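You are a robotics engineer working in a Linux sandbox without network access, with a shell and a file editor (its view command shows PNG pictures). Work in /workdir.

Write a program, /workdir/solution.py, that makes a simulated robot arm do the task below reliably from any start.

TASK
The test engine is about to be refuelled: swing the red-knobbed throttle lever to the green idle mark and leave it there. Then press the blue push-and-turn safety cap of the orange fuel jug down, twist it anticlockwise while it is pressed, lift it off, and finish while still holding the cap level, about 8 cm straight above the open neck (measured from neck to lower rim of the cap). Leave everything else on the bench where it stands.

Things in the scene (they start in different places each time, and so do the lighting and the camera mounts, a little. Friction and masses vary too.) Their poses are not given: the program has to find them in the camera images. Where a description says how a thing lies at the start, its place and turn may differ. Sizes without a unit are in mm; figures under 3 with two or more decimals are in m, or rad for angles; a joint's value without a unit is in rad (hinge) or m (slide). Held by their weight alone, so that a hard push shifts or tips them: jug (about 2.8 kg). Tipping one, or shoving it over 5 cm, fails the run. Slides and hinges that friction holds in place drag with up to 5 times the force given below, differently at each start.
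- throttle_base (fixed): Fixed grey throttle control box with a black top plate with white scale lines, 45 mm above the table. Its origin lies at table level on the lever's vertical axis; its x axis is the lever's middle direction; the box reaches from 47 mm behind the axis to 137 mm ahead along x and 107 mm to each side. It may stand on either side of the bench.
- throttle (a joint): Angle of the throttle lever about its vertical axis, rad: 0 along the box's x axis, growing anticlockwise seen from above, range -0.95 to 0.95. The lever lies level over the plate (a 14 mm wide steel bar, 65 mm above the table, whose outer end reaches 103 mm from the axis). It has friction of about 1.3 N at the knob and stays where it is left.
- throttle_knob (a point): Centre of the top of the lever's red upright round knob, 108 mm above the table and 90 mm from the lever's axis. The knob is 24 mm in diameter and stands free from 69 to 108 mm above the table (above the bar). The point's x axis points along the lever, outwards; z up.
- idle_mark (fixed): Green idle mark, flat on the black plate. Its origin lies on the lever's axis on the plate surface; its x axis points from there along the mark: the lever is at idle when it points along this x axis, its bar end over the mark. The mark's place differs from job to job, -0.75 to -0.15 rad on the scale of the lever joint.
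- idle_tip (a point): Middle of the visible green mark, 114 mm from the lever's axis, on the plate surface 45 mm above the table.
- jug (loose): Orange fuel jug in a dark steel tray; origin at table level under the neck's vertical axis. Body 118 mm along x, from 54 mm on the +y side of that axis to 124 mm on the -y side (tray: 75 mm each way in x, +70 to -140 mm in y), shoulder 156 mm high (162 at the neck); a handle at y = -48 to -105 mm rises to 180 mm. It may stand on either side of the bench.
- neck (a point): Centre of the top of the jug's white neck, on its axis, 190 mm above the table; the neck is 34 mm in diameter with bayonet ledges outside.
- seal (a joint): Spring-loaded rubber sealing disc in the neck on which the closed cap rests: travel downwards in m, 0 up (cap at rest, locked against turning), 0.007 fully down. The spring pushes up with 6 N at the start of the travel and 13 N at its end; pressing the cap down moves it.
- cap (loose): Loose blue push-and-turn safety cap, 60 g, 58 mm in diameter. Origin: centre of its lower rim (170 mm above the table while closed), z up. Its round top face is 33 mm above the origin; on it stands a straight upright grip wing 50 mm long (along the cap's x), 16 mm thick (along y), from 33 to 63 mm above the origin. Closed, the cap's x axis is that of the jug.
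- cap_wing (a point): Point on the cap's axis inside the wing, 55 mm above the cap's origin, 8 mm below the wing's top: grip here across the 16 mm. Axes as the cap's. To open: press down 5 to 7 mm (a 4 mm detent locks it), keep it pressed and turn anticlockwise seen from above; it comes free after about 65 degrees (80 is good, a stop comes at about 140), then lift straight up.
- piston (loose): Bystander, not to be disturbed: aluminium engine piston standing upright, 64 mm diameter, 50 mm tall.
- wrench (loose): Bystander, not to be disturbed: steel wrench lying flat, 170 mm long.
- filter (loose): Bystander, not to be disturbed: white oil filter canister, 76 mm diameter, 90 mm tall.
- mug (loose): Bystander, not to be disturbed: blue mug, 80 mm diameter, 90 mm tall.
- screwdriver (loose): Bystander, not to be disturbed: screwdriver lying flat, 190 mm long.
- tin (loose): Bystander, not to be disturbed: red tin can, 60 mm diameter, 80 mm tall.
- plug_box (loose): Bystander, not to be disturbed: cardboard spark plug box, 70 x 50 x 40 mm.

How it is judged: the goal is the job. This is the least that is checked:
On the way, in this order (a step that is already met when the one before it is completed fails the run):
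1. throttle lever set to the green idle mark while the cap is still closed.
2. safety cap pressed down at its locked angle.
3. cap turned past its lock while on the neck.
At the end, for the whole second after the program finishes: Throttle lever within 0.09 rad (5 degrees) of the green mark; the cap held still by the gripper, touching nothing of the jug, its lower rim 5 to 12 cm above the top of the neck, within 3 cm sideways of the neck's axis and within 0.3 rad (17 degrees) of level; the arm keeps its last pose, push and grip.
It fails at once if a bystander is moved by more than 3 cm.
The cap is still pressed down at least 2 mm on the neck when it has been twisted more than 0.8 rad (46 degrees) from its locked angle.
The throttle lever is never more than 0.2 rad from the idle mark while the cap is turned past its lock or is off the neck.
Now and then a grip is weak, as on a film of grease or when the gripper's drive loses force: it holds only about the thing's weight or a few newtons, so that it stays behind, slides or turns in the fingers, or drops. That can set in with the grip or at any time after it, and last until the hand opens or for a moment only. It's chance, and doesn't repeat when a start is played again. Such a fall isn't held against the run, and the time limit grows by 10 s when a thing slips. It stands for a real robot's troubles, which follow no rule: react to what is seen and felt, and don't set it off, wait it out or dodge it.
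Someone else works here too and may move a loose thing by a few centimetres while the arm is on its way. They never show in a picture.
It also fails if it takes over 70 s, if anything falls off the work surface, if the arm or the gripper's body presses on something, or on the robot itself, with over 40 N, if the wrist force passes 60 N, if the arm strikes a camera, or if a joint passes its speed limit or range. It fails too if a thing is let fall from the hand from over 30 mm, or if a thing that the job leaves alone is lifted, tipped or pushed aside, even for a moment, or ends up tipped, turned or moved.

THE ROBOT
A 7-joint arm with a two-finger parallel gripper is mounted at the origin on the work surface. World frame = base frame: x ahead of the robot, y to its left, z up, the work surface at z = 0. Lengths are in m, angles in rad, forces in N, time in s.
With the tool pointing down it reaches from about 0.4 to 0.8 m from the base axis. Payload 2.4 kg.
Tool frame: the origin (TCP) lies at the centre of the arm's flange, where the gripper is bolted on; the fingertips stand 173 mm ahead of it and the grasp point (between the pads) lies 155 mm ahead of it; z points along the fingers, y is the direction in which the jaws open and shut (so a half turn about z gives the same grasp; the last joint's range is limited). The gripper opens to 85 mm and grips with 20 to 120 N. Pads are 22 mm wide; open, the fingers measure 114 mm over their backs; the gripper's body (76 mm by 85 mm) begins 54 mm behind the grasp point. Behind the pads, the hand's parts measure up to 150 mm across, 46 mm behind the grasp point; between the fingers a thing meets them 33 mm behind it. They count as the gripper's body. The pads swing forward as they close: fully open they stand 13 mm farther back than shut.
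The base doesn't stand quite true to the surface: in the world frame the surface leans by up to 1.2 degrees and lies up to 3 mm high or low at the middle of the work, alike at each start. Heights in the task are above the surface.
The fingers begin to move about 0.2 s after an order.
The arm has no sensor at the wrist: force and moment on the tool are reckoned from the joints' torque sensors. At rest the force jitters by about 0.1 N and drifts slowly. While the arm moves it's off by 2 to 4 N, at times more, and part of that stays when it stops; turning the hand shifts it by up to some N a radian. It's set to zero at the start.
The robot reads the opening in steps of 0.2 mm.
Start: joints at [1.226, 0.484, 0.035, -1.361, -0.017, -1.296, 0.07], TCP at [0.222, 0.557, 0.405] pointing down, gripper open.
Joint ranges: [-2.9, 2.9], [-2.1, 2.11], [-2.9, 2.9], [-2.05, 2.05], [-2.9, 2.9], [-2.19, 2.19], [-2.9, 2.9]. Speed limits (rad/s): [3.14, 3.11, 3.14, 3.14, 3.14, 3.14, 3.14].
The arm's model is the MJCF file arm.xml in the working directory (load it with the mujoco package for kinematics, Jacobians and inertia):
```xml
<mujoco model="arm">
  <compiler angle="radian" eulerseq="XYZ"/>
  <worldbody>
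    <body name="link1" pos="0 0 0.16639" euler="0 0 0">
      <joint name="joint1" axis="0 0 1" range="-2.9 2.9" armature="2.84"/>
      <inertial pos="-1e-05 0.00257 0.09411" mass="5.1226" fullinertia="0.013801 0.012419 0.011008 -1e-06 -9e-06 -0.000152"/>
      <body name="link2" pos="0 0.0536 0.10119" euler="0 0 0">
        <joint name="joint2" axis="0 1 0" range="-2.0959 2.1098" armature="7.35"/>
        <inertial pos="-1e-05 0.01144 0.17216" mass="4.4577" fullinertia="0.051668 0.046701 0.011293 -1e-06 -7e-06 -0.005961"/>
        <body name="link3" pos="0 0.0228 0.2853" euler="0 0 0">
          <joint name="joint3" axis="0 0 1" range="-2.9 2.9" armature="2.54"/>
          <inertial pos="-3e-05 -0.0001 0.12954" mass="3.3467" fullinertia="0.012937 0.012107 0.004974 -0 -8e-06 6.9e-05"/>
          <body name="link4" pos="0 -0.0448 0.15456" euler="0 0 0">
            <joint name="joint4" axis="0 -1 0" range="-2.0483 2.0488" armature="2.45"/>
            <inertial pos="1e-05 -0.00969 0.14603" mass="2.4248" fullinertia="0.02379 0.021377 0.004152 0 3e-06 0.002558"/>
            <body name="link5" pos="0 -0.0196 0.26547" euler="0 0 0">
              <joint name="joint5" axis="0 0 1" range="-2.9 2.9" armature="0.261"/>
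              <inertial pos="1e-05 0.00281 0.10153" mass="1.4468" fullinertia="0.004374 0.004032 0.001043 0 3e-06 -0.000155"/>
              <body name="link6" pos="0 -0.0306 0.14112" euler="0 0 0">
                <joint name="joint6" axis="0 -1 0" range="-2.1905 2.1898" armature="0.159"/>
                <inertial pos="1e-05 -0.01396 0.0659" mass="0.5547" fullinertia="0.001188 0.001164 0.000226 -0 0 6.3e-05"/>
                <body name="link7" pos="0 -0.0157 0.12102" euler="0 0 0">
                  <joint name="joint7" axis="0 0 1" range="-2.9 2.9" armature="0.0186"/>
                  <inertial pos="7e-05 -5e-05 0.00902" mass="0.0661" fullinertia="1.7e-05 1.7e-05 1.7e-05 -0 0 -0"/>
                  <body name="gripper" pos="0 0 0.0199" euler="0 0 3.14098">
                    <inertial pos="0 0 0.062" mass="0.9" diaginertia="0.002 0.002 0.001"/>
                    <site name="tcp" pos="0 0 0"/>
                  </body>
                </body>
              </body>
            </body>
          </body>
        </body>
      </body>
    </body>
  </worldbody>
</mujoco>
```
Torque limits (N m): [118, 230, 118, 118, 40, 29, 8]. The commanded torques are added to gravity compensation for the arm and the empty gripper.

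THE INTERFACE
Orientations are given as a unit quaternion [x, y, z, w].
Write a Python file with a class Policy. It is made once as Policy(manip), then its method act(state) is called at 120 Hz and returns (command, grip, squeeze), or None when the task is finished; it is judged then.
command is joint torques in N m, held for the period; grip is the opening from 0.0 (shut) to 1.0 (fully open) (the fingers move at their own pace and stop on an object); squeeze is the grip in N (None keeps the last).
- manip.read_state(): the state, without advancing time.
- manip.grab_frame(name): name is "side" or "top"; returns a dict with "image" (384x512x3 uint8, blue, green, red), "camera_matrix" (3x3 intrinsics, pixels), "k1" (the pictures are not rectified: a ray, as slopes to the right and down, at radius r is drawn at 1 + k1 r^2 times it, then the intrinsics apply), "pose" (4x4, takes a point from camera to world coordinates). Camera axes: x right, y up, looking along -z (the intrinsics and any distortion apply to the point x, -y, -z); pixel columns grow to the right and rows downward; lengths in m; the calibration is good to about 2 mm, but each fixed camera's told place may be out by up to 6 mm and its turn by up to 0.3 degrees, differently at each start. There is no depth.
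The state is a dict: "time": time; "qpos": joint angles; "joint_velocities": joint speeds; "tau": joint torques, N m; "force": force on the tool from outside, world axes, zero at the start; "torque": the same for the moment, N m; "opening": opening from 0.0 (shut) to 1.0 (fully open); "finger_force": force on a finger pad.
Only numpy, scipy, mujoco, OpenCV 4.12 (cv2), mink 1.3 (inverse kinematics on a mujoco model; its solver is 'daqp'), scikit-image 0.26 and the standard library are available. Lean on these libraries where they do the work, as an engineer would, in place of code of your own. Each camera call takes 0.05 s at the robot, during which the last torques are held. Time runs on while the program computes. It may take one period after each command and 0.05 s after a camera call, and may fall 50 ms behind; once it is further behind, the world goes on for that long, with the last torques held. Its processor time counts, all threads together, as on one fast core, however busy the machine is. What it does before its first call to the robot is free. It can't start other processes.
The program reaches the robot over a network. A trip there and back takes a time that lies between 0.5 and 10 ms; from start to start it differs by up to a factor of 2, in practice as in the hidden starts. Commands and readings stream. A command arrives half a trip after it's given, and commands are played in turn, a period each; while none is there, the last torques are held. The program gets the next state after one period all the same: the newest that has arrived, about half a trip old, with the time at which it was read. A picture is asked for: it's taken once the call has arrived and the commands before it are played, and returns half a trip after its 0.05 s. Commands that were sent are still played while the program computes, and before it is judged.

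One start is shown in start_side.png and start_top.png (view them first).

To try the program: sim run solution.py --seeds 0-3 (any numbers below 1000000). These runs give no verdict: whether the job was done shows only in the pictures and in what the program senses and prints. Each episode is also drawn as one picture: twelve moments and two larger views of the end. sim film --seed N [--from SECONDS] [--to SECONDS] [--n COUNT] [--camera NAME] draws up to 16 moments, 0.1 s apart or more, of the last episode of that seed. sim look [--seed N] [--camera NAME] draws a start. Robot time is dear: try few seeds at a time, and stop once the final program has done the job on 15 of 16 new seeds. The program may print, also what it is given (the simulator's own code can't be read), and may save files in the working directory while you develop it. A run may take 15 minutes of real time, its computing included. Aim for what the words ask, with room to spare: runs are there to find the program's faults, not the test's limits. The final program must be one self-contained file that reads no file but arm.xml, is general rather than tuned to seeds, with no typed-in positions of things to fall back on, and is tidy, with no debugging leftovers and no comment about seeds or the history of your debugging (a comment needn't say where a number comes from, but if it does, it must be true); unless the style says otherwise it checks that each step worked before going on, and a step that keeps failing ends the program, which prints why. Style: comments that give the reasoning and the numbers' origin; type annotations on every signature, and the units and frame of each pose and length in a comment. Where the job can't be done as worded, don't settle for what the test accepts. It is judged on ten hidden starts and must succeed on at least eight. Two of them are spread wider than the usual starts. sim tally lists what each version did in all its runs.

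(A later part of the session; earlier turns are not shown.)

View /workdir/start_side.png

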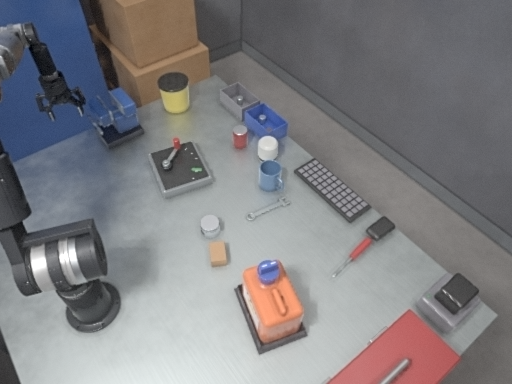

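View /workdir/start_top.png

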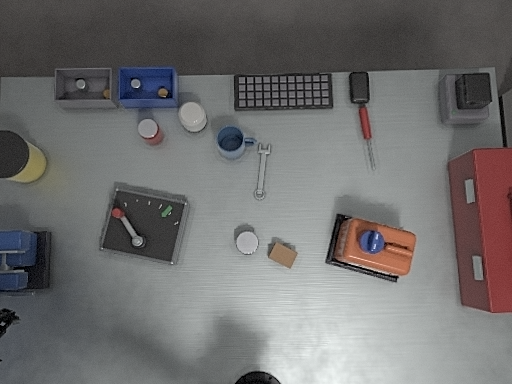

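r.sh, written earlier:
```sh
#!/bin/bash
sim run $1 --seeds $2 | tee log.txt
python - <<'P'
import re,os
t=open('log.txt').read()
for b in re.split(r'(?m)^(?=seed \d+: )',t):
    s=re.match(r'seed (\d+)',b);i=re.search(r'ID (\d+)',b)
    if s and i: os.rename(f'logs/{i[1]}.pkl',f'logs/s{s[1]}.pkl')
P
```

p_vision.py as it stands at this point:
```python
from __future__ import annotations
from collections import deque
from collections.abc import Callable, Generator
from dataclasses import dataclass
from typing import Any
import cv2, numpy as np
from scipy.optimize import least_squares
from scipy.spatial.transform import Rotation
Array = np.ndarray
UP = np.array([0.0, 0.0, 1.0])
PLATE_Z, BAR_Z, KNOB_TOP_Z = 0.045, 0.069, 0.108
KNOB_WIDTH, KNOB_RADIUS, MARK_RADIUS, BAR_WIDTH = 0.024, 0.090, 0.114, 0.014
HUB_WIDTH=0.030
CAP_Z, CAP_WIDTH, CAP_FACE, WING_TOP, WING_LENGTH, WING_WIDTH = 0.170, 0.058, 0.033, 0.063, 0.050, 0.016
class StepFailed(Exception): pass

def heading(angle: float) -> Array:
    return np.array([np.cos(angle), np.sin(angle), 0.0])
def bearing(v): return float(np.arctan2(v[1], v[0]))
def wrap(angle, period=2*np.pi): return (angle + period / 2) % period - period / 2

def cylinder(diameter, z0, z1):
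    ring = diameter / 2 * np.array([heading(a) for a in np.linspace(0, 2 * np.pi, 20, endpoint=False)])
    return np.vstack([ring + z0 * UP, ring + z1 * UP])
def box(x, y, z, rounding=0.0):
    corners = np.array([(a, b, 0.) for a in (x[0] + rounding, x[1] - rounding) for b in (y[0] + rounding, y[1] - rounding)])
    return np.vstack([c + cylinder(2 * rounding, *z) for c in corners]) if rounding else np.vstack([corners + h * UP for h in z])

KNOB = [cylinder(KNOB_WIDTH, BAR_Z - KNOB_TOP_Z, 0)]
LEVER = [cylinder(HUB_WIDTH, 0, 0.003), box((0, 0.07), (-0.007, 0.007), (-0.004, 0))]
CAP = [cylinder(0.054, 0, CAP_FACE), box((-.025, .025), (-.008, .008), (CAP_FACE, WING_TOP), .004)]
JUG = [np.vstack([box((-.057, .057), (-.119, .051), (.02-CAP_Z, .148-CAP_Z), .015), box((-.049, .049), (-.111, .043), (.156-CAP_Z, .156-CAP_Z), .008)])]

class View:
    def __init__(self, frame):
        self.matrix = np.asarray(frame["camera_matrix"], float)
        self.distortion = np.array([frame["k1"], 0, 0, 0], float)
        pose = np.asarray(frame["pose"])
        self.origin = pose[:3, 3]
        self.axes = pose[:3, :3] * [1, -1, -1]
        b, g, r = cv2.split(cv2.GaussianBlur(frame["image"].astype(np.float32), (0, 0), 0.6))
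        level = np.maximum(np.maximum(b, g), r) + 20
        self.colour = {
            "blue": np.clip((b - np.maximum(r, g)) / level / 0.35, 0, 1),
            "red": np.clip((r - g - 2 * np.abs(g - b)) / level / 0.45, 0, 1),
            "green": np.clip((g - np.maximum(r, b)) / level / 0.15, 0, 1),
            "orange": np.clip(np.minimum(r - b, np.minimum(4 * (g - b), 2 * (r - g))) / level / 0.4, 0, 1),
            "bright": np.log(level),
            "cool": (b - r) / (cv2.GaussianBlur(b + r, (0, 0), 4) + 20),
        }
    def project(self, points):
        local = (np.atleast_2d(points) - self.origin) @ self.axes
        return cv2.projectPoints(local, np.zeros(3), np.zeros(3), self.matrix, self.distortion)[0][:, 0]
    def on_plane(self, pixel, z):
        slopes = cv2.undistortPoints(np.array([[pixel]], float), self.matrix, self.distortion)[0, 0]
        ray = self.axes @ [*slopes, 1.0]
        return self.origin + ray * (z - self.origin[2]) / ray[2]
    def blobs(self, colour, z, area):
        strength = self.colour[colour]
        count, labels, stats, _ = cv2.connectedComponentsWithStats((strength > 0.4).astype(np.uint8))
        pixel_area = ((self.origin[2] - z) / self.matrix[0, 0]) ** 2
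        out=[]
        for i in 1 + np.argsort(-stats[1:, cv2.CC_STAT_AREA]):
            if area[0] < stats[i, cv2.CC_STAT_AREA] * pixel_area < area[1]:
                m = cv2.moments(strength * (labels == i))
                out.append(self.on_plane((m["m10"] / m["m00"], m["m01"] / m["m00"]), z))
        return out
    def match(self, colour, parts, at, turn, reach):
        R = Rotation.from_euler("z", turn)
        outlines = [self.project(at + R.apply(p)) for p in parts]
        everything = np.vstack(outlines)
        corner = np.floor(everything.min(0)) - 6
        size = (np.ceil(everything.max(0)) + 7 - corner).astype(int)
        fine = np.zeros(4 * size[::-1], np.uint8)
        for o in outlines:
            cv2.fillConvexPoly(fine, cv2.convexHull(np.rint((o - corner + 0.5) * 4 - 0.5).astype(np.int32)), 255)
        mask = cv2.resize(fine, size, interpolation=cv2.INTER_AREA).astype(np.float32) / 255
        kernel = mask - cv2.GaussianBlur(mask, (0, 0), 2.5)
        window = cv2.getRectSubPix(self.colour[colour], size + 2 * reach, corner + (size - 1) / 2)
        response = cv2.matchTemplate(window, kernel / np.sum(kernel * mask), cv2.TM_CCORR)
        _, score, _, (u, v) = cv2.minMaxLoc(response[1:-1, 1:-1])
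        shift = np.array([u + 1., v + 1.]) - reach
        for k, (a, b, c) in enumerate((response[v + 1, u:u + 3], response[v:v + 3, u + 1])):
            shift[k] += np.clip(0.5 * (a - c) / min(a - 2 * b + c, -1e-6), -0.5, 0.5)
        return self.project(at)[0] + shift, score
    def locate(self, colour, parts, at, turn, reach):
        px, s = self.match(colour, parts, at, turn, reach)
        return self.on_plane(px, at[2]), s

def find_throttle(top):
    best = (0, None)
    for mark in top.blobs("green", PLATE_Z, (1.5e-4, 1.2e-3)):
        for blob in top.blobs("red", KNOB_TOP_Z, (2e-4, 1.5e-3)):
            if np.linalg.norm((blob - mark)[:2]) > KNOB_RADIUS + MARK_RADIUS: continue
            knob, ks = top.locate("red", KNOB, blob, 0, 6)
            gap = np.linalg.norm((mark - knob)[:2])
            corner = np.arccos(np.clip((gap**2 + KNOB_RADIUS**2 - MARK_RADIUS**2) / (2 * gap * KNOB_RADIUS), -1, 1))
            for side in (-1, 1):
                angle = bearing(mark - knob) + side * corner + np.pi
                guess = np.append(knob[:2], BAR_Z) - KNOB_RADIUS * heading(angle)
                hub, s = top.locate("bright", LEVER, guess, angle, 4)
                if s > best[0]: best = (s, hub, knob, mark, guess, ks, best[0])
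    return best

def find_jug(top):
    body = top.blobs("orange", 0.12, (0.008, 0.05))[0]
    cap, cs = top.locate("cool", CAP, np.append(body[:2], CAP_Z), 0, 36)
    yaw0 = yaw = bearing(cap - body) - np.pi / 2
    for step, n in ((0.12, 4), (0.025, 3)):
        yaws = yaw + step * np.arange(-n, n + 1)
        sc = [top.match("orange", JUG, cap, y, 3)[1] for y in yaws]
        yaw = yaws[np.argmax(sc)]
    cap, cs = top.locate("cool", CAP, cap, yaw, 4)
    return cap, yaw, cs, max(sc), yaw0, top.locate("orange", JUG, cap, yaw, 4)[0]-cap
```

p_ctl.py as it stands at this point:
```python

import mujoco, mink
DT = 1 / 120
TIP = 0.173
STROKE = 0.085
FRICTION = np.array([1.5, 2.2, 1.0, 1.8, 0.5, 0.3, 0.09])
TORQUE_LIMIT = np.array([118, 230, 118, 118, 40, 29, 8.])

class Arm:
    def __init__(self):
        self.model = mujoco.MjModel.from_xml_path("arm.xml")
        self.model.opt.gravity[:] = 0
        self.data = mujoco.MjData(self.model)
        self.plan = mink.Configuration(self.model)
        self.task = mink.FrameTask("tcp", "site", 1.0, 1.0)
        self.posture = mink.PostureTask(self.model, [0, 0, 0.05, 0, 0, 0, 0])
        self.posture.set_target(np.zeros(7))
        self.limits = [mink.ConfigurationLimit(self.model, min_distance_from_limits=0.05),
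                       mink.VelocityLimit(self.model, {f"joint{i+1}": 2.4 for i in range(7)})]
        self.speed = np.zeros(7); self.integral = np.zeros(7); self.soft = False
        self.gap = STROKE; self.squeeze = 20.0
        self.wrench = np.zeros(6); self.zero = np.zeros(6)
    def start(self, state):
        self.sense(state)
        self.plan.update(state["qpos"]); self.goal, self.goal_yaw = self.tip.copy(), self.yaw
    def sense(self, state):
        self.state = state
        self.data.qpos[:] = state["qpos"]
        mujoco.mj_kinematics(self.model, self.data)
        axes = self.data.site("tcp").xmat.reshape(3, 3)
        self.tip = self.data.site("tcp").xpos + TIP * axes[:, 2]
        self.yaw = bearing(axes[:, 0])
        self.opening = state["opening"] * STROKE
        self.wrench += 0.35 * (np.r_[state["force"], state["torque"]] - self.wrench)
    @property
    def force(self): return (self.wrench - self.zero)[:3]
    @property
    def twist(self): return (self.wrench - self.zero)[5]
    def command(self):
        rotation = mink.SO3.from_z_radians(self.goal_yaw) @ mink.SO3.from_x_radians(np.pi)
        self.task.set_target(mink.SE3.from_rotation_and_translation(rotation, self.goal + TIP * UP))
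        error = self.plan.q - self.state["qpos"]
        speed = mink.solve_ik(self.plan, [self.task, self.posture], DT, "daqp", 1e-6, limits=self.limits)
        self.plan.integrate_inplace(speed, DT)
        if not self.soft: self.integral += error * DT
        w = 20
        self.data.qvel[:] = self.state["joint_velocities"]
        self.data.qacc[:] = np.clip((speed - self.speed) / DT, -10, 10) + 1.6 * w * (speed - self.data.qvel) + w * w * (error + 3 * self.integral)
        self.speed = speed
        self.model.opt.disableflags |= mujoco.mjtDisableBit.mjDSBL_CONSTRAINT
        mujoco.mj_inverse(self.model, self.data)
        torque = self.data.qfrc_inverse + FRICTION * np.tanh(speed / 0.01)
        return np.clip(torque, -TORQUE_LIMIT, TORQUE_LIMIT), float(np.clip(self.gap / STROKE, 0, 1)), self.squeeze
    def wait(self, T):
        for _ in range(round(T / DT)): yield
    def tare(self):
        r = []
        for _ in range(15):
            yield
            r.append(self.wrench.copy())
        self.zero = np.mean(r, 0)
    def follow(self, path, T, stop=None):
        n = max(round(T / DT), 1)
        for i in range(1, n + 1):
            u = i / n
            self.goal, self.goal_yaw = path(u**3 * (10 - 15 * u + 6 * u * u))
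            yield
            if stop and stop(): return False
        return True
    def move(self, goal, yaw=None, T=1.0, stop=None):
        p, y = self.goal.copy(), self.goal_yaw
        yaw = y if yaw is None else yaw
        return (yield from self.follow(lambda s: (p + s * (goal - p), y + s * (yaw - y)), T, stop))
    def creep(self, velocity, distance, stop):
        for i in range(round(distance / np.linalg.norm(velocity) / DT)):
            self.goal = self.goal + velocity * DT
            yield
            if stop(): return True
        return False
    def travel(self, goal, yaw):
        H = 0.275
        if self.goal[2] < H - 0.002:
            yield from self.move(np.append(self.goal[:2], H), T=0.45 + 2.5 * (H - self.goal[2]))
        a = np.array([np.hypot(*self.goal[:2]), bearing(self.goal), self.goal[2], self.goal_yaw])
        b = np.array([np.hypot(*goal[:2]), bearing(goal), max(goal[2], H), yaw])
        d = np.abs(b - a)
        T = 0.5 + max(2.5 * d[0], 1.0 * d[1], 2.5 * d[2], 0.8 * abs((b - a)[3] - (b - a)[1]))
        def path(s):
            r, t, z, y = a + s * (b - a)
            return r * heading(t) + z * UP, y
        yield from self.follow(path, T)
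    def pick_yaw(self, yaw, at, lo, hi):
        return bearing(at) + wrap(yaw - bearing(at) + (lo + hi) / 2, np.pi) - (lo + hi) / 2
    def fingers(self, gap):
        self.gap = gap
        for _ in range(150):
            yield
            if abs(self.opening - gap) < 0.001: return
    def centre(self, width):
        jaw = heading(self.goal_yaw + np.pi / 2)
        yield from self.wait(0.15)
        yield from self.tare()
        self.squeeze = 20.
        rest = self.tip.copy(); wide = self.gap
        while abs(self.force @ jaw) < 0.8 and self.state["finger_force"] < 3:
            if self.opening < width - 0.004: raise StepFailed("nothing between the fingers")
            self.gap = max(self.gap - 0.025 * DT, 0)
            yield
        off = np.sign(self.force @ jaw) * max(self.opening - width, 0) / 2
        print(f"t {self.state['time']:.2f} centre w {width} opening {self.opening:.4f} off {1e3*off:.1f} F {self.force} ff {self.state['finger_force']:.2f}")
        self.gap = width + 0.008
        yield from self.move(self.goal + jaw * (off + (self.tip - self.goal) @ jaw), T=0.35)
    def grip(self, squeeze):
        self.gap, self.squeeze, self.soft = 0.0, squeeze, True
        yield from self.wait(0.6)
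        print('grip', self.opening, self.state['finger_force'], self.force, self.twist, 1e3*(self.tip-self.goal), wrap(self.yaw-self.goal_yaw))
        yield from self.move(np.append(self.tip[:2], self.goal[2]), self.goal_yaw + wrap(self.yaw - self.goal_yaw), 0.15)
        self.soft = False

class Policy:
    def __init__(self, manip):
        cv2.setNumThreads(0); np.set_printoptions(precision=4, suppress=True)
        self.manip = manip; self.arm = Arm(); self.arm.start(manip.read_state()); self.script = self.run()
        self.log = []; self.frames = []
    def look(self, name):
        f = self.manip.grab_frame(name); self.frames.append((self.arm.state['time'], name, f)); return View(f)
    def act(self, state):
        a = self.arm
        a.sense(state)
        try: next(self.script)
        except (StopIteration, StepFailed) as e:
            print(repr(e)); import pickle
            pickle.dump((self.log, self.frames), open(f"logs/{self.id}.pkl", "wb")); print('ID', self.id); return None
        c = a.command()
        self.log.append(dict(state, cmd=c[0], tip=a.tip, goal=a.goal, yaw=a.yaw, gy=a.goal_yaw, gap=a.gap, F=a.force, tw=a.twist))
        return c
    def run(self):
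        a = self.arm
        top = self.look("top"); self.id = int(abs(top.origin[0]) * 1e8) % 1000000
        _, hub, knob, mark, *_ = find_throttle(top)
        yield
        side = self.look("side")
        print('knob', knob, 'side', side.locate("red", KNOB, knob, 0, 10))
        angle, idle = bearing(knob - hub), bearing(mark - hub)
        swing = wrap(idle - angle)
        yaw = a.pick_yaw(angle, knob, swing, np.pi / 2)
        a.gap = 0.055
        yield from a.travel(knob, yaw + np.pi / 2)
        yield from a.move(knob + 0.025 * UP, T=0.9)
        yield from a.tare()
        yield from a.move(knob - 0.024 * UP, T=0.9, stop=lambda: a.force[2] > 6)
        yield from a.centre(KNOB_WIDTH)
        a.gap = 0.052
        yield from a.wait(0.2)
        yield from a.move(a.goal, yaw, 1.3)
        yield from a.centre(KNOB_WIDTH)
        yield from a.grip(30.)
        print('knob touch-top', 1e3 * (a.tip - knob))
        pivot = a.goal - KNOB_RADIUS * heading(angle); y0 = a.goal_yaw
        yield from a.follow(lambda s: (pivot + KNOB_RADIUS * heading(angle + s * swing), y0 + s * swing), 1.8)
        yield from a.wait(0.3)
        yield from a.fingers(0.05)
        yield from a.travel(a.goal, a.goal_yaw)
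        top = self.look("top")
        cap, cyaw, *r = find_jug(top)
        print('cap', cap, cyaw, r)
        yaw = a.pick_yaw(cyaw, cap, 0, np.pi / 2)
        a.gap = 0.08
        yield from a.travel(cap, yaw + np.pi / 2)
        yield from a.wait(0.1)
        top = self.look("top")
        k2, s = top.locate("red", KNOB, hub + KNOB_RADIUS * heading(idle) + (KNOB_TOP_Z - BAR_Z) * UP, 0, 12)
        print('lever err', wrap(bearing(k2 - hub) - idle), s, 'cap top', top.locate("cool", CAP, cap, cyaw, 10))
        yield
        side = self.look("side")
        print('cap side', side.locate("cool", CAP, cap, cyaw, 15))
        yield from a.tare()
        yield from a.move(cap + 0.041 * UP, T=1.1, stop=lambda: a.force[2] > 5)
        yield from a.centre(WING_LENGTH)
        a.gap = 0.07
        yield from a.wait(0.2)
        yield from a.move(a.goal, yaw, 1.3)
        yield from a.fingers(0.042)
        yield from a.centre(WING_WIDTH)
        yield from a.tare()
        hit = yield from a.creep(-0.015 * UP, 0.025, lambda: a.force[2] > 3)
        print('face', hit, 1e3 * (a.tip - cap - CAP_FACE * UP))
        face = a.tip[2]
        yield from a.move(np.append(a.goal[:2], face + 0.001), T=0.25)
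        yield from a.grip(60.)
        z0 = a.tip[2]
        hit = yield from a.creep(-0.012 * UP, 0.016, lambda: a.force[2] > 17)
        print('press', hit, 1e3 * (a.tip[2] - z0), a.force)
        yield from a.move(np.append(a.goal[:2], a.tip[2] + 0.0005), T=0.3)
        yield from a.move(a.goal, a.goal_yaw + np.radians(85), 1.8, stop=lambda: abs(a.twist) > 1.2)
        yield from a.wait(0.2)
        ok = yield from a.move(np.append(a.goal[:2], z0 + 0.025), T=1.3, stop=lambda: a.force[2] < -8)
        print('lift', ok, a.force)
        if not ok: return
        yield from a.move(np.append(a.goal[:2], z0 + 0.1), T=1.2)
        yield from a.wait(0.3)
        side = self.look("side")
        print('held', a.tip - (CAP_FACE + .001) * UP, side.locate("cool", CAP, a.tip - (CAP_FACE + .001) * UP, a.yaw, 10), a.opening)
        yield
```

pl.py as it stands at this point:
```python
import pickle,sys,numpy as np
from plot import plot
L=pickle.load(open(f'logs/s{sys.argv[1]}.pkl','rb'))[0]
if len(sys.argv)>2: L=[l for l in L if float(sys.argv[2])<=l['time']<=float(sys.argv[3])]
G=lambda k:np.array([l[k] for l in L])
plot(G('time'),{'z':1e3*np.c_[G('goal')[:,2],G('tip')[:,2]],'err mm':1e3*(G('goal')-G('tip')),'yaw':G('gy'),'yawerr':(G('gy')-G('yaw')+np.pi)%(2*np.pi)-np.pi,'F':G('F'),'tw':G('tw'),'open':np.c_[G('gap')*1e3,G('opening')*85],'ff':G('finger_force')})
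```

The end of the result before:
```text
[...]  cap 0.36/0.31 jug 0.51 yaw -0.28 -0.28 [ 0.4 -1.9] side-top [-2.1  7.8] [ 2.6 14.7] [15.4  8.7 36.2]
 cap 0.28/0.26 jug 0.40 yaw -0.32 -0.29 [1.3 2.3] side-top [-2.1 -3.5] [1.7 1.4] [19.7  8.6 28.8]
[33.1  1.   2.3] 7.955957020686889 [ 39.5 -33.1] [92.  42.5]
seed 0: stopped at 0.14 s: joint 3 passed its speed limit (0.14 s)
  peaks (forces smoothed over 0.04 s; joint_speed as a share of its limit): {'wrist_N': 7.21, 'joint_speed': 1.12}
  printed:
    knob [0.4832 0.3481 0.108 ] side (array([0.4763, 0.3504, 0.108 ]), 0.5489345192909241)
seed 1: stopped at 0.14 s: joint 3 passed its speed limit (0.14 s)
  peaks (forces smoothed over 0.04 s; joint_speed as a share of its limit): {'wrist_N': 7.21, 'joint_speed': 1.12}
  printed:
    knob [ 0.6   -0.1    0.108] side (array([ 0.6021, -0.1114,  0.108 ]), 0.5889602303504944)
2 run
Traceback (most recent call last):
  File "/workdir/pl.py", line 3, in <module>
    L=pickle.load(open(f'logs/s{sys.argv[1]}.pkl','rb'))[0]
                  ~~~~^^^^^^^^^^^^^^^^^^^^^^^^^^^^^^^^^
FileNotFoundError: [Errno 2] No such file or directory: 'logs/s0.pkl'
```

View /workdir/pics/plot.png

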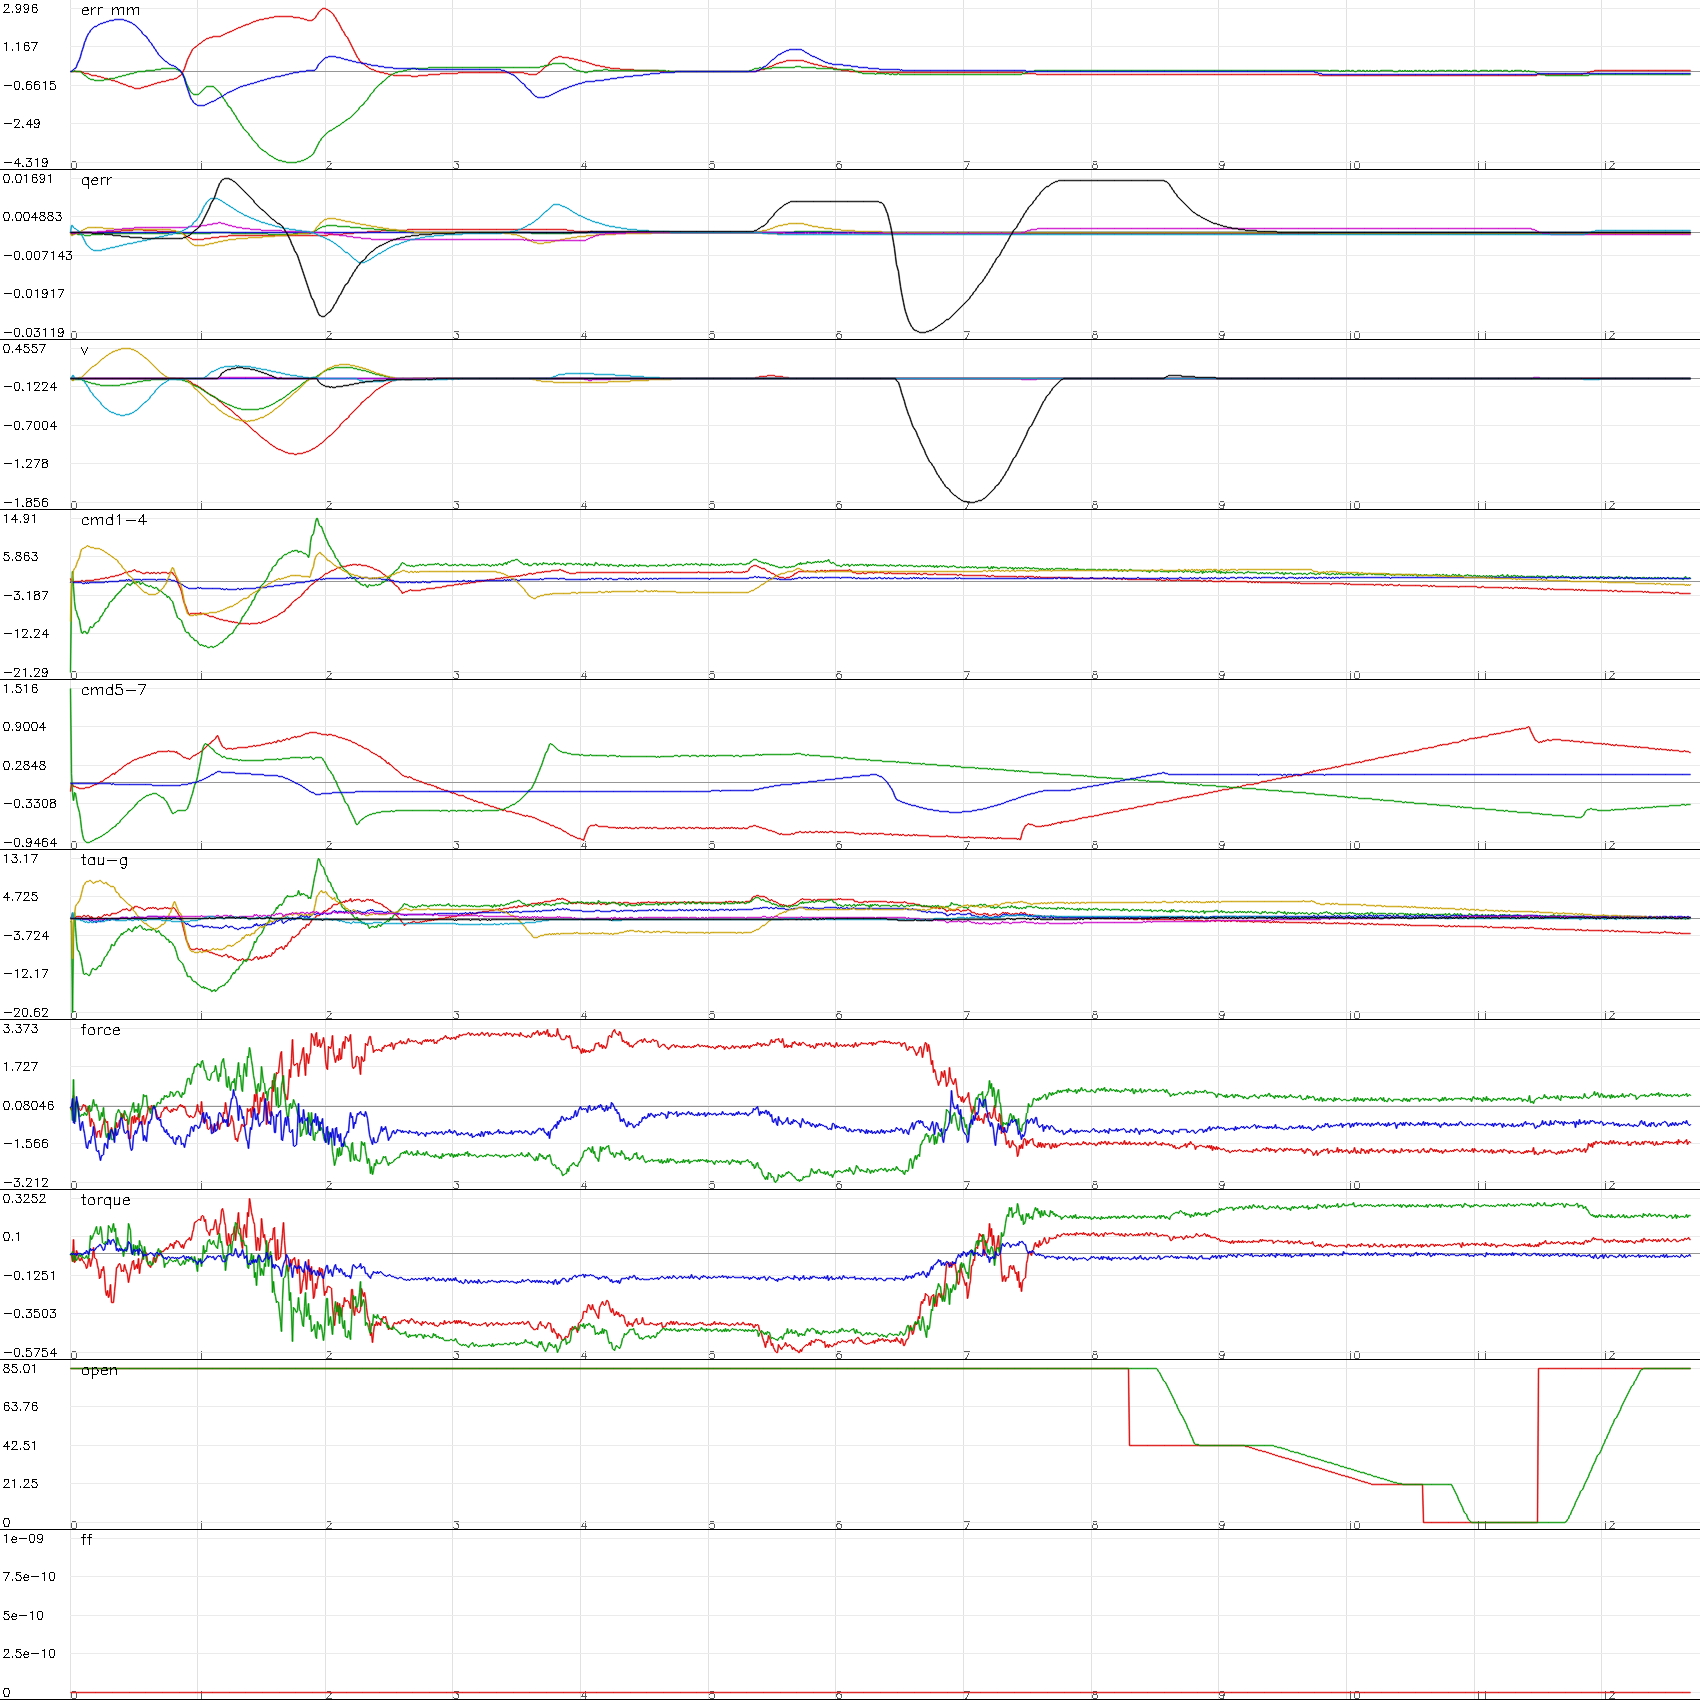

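```bash
cd /workdir; python - <<'E'
v=open('p_vision.py').read()
v=v.replace('body = top.blobs("orange", 0.12, (0.008, 0.05))[0]','body = [b for b in top.blobs("orange", 0.12, (0.008, 0.05)) if np.hypot(*b[:2])<.85][0]')
open('p_vision.py','w').write(v)
c=open('p_ctl.py').read()
c=c.replace('[0, 0, 0.05, 0, 0, 0, 0])','[0, 0, 0.05, 0, 0, 0, 0], gain=0.05)').replace('        self.posture.set_target(np.zeros(7))\n','')
c=c.replace('self.plan.update(state["qpos"]);','self.plan.update(state["qpos"]); self.posture.set_target(state["qpos"]);')
c=c.replace('''        yield
        side = self.look("side")
        print('knob\'''','''        side = self.look("side")
        print('knob\'''')
open('p_ctl.py','w').write(c)
E
cat p_vision.py p_ctl.py > proto.py; ./r.sh proto.py 0; python pl.py 0
```

View /workdir/pics/plot.png

```text
seed 0: ran (32.62 s, 0.17 s of it while the program computed)
  peaks (forces smoothed over 0.04 s; joint_speed as a share of its limit): {'wrist_N': 25.09, 'joint_speed': 0.71}
  printed:
    knob [0.4832 0.3481 0.108 ] side (array([0.476 , 0.3503, 0.108 ]), 0.546777606010437)
    t 5.47 centre w 0.024 opening 0.0426 off 9.3 F [-1.1298 -0.9744  0.9522] ff 1.41
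    t 8.82 centre w 0.024 opening 0.0267 off 1.4 F [-0.5998  0.9397  0.9803] ff 1.42
    grip 0.023108255269320845 35.43357610702515 [ 1.0504 -1.1403  3.1156] 0.05429271529981576 [-0.283  -0.1404 -0.069 ] 0.0028271274948439284
    knob touch-top [ -7.949   -5.6592 -24.0304]
    cap [ 0.3999 -0.3274  0.17  ] -0.32024823854041173 [0.3266817331314087, 0.5565083026885986, -0.46524823854041175, array([0.0001, 0.0023, 0.    ])]
    lever err 0.020452482918710935 0.5479738116264343 cap top (array([ 0.4007, -0.326 ,  0.17  ]), 0.19183291494846344)
    cap side (array([ 0.3922, -0.3269,  0.17  ]), 0.21714985370635986)
    t 19.34 centre w 0.05 opening 0.0560 off 3.0 F [-0.854   0.1083  0.6892] ff 0.31
    t 23.05 centre w 0.016 opening 0.0180 off -1.0 F [-0.5246 -0.8757  1.0299] ff 0.70
    face True [-3.0363 -0.5323 -3.0623]
    grip 0.015052166276346604 60.65220588107252 [-0.0468 -0.077   5.5157] -0.055916740926138186 [ 0.3137 -0.1116 -0.5535] 0.005376884573576213
    press True -7.272346554209691 [ 0.0717  0.8576 17.8637]
    lift True [-3.2462  3.5169 -1.6207]
    held [ 0.3965 -0.3286  0.2665] (array([ 0.3938, -0.3282,  0.2665]), 0.10209525376558304) 0.015052166276346604
    StopIteration()
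    ID 649735
seed 0 drawn, picture: /workdir/pics/film_26_0.png
1 run
```

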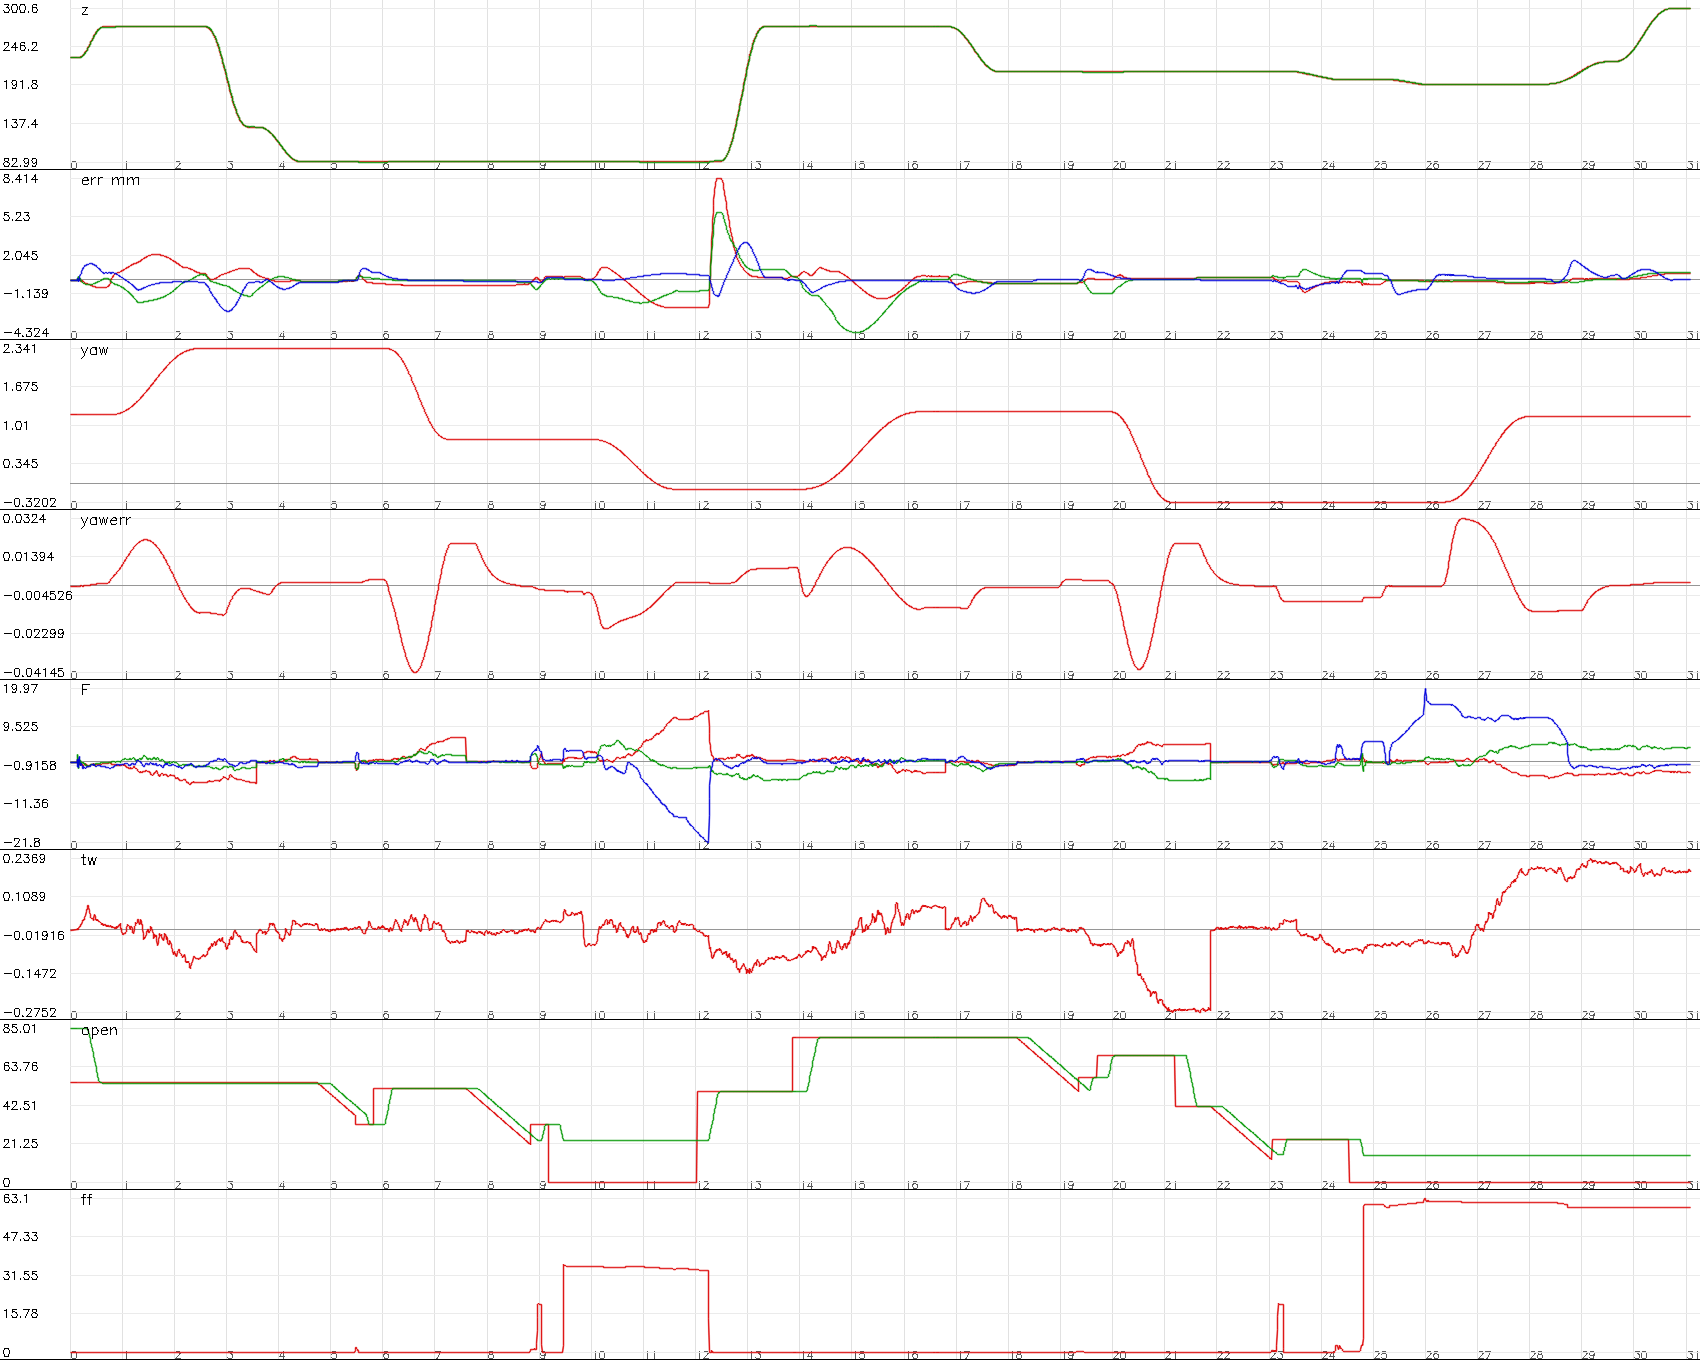

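View /workdir/pics/film_26_0.png

```bash
cd /workdir; cat > fr.py <<'E'
import pickle,sys,cv2,numpy as np,vt
L,F=pickle.load(open(f'logs/s{sys.argv[1]}.pkl','rb'))
out=[]
for t,n,f in F[2:]:
    l=min(L,key=lambda l:abs(l['time']-t));im=vt.crop(f,l['tip']-[0,0,.04],50,4);cv2.putText(im,f'{n} {t:.1f}',(5,20),0,.6,(0,255,255));out.append(im)
while len(out)%4: out.append(out[0]*0)
cv2.imwrite('pics/fr.png',np.vstack([np.hstack(out[i:i+4]) for i in range(0,len(out),4)]))
E
python fr.py 0
```

View /workdir/pics/fr.png

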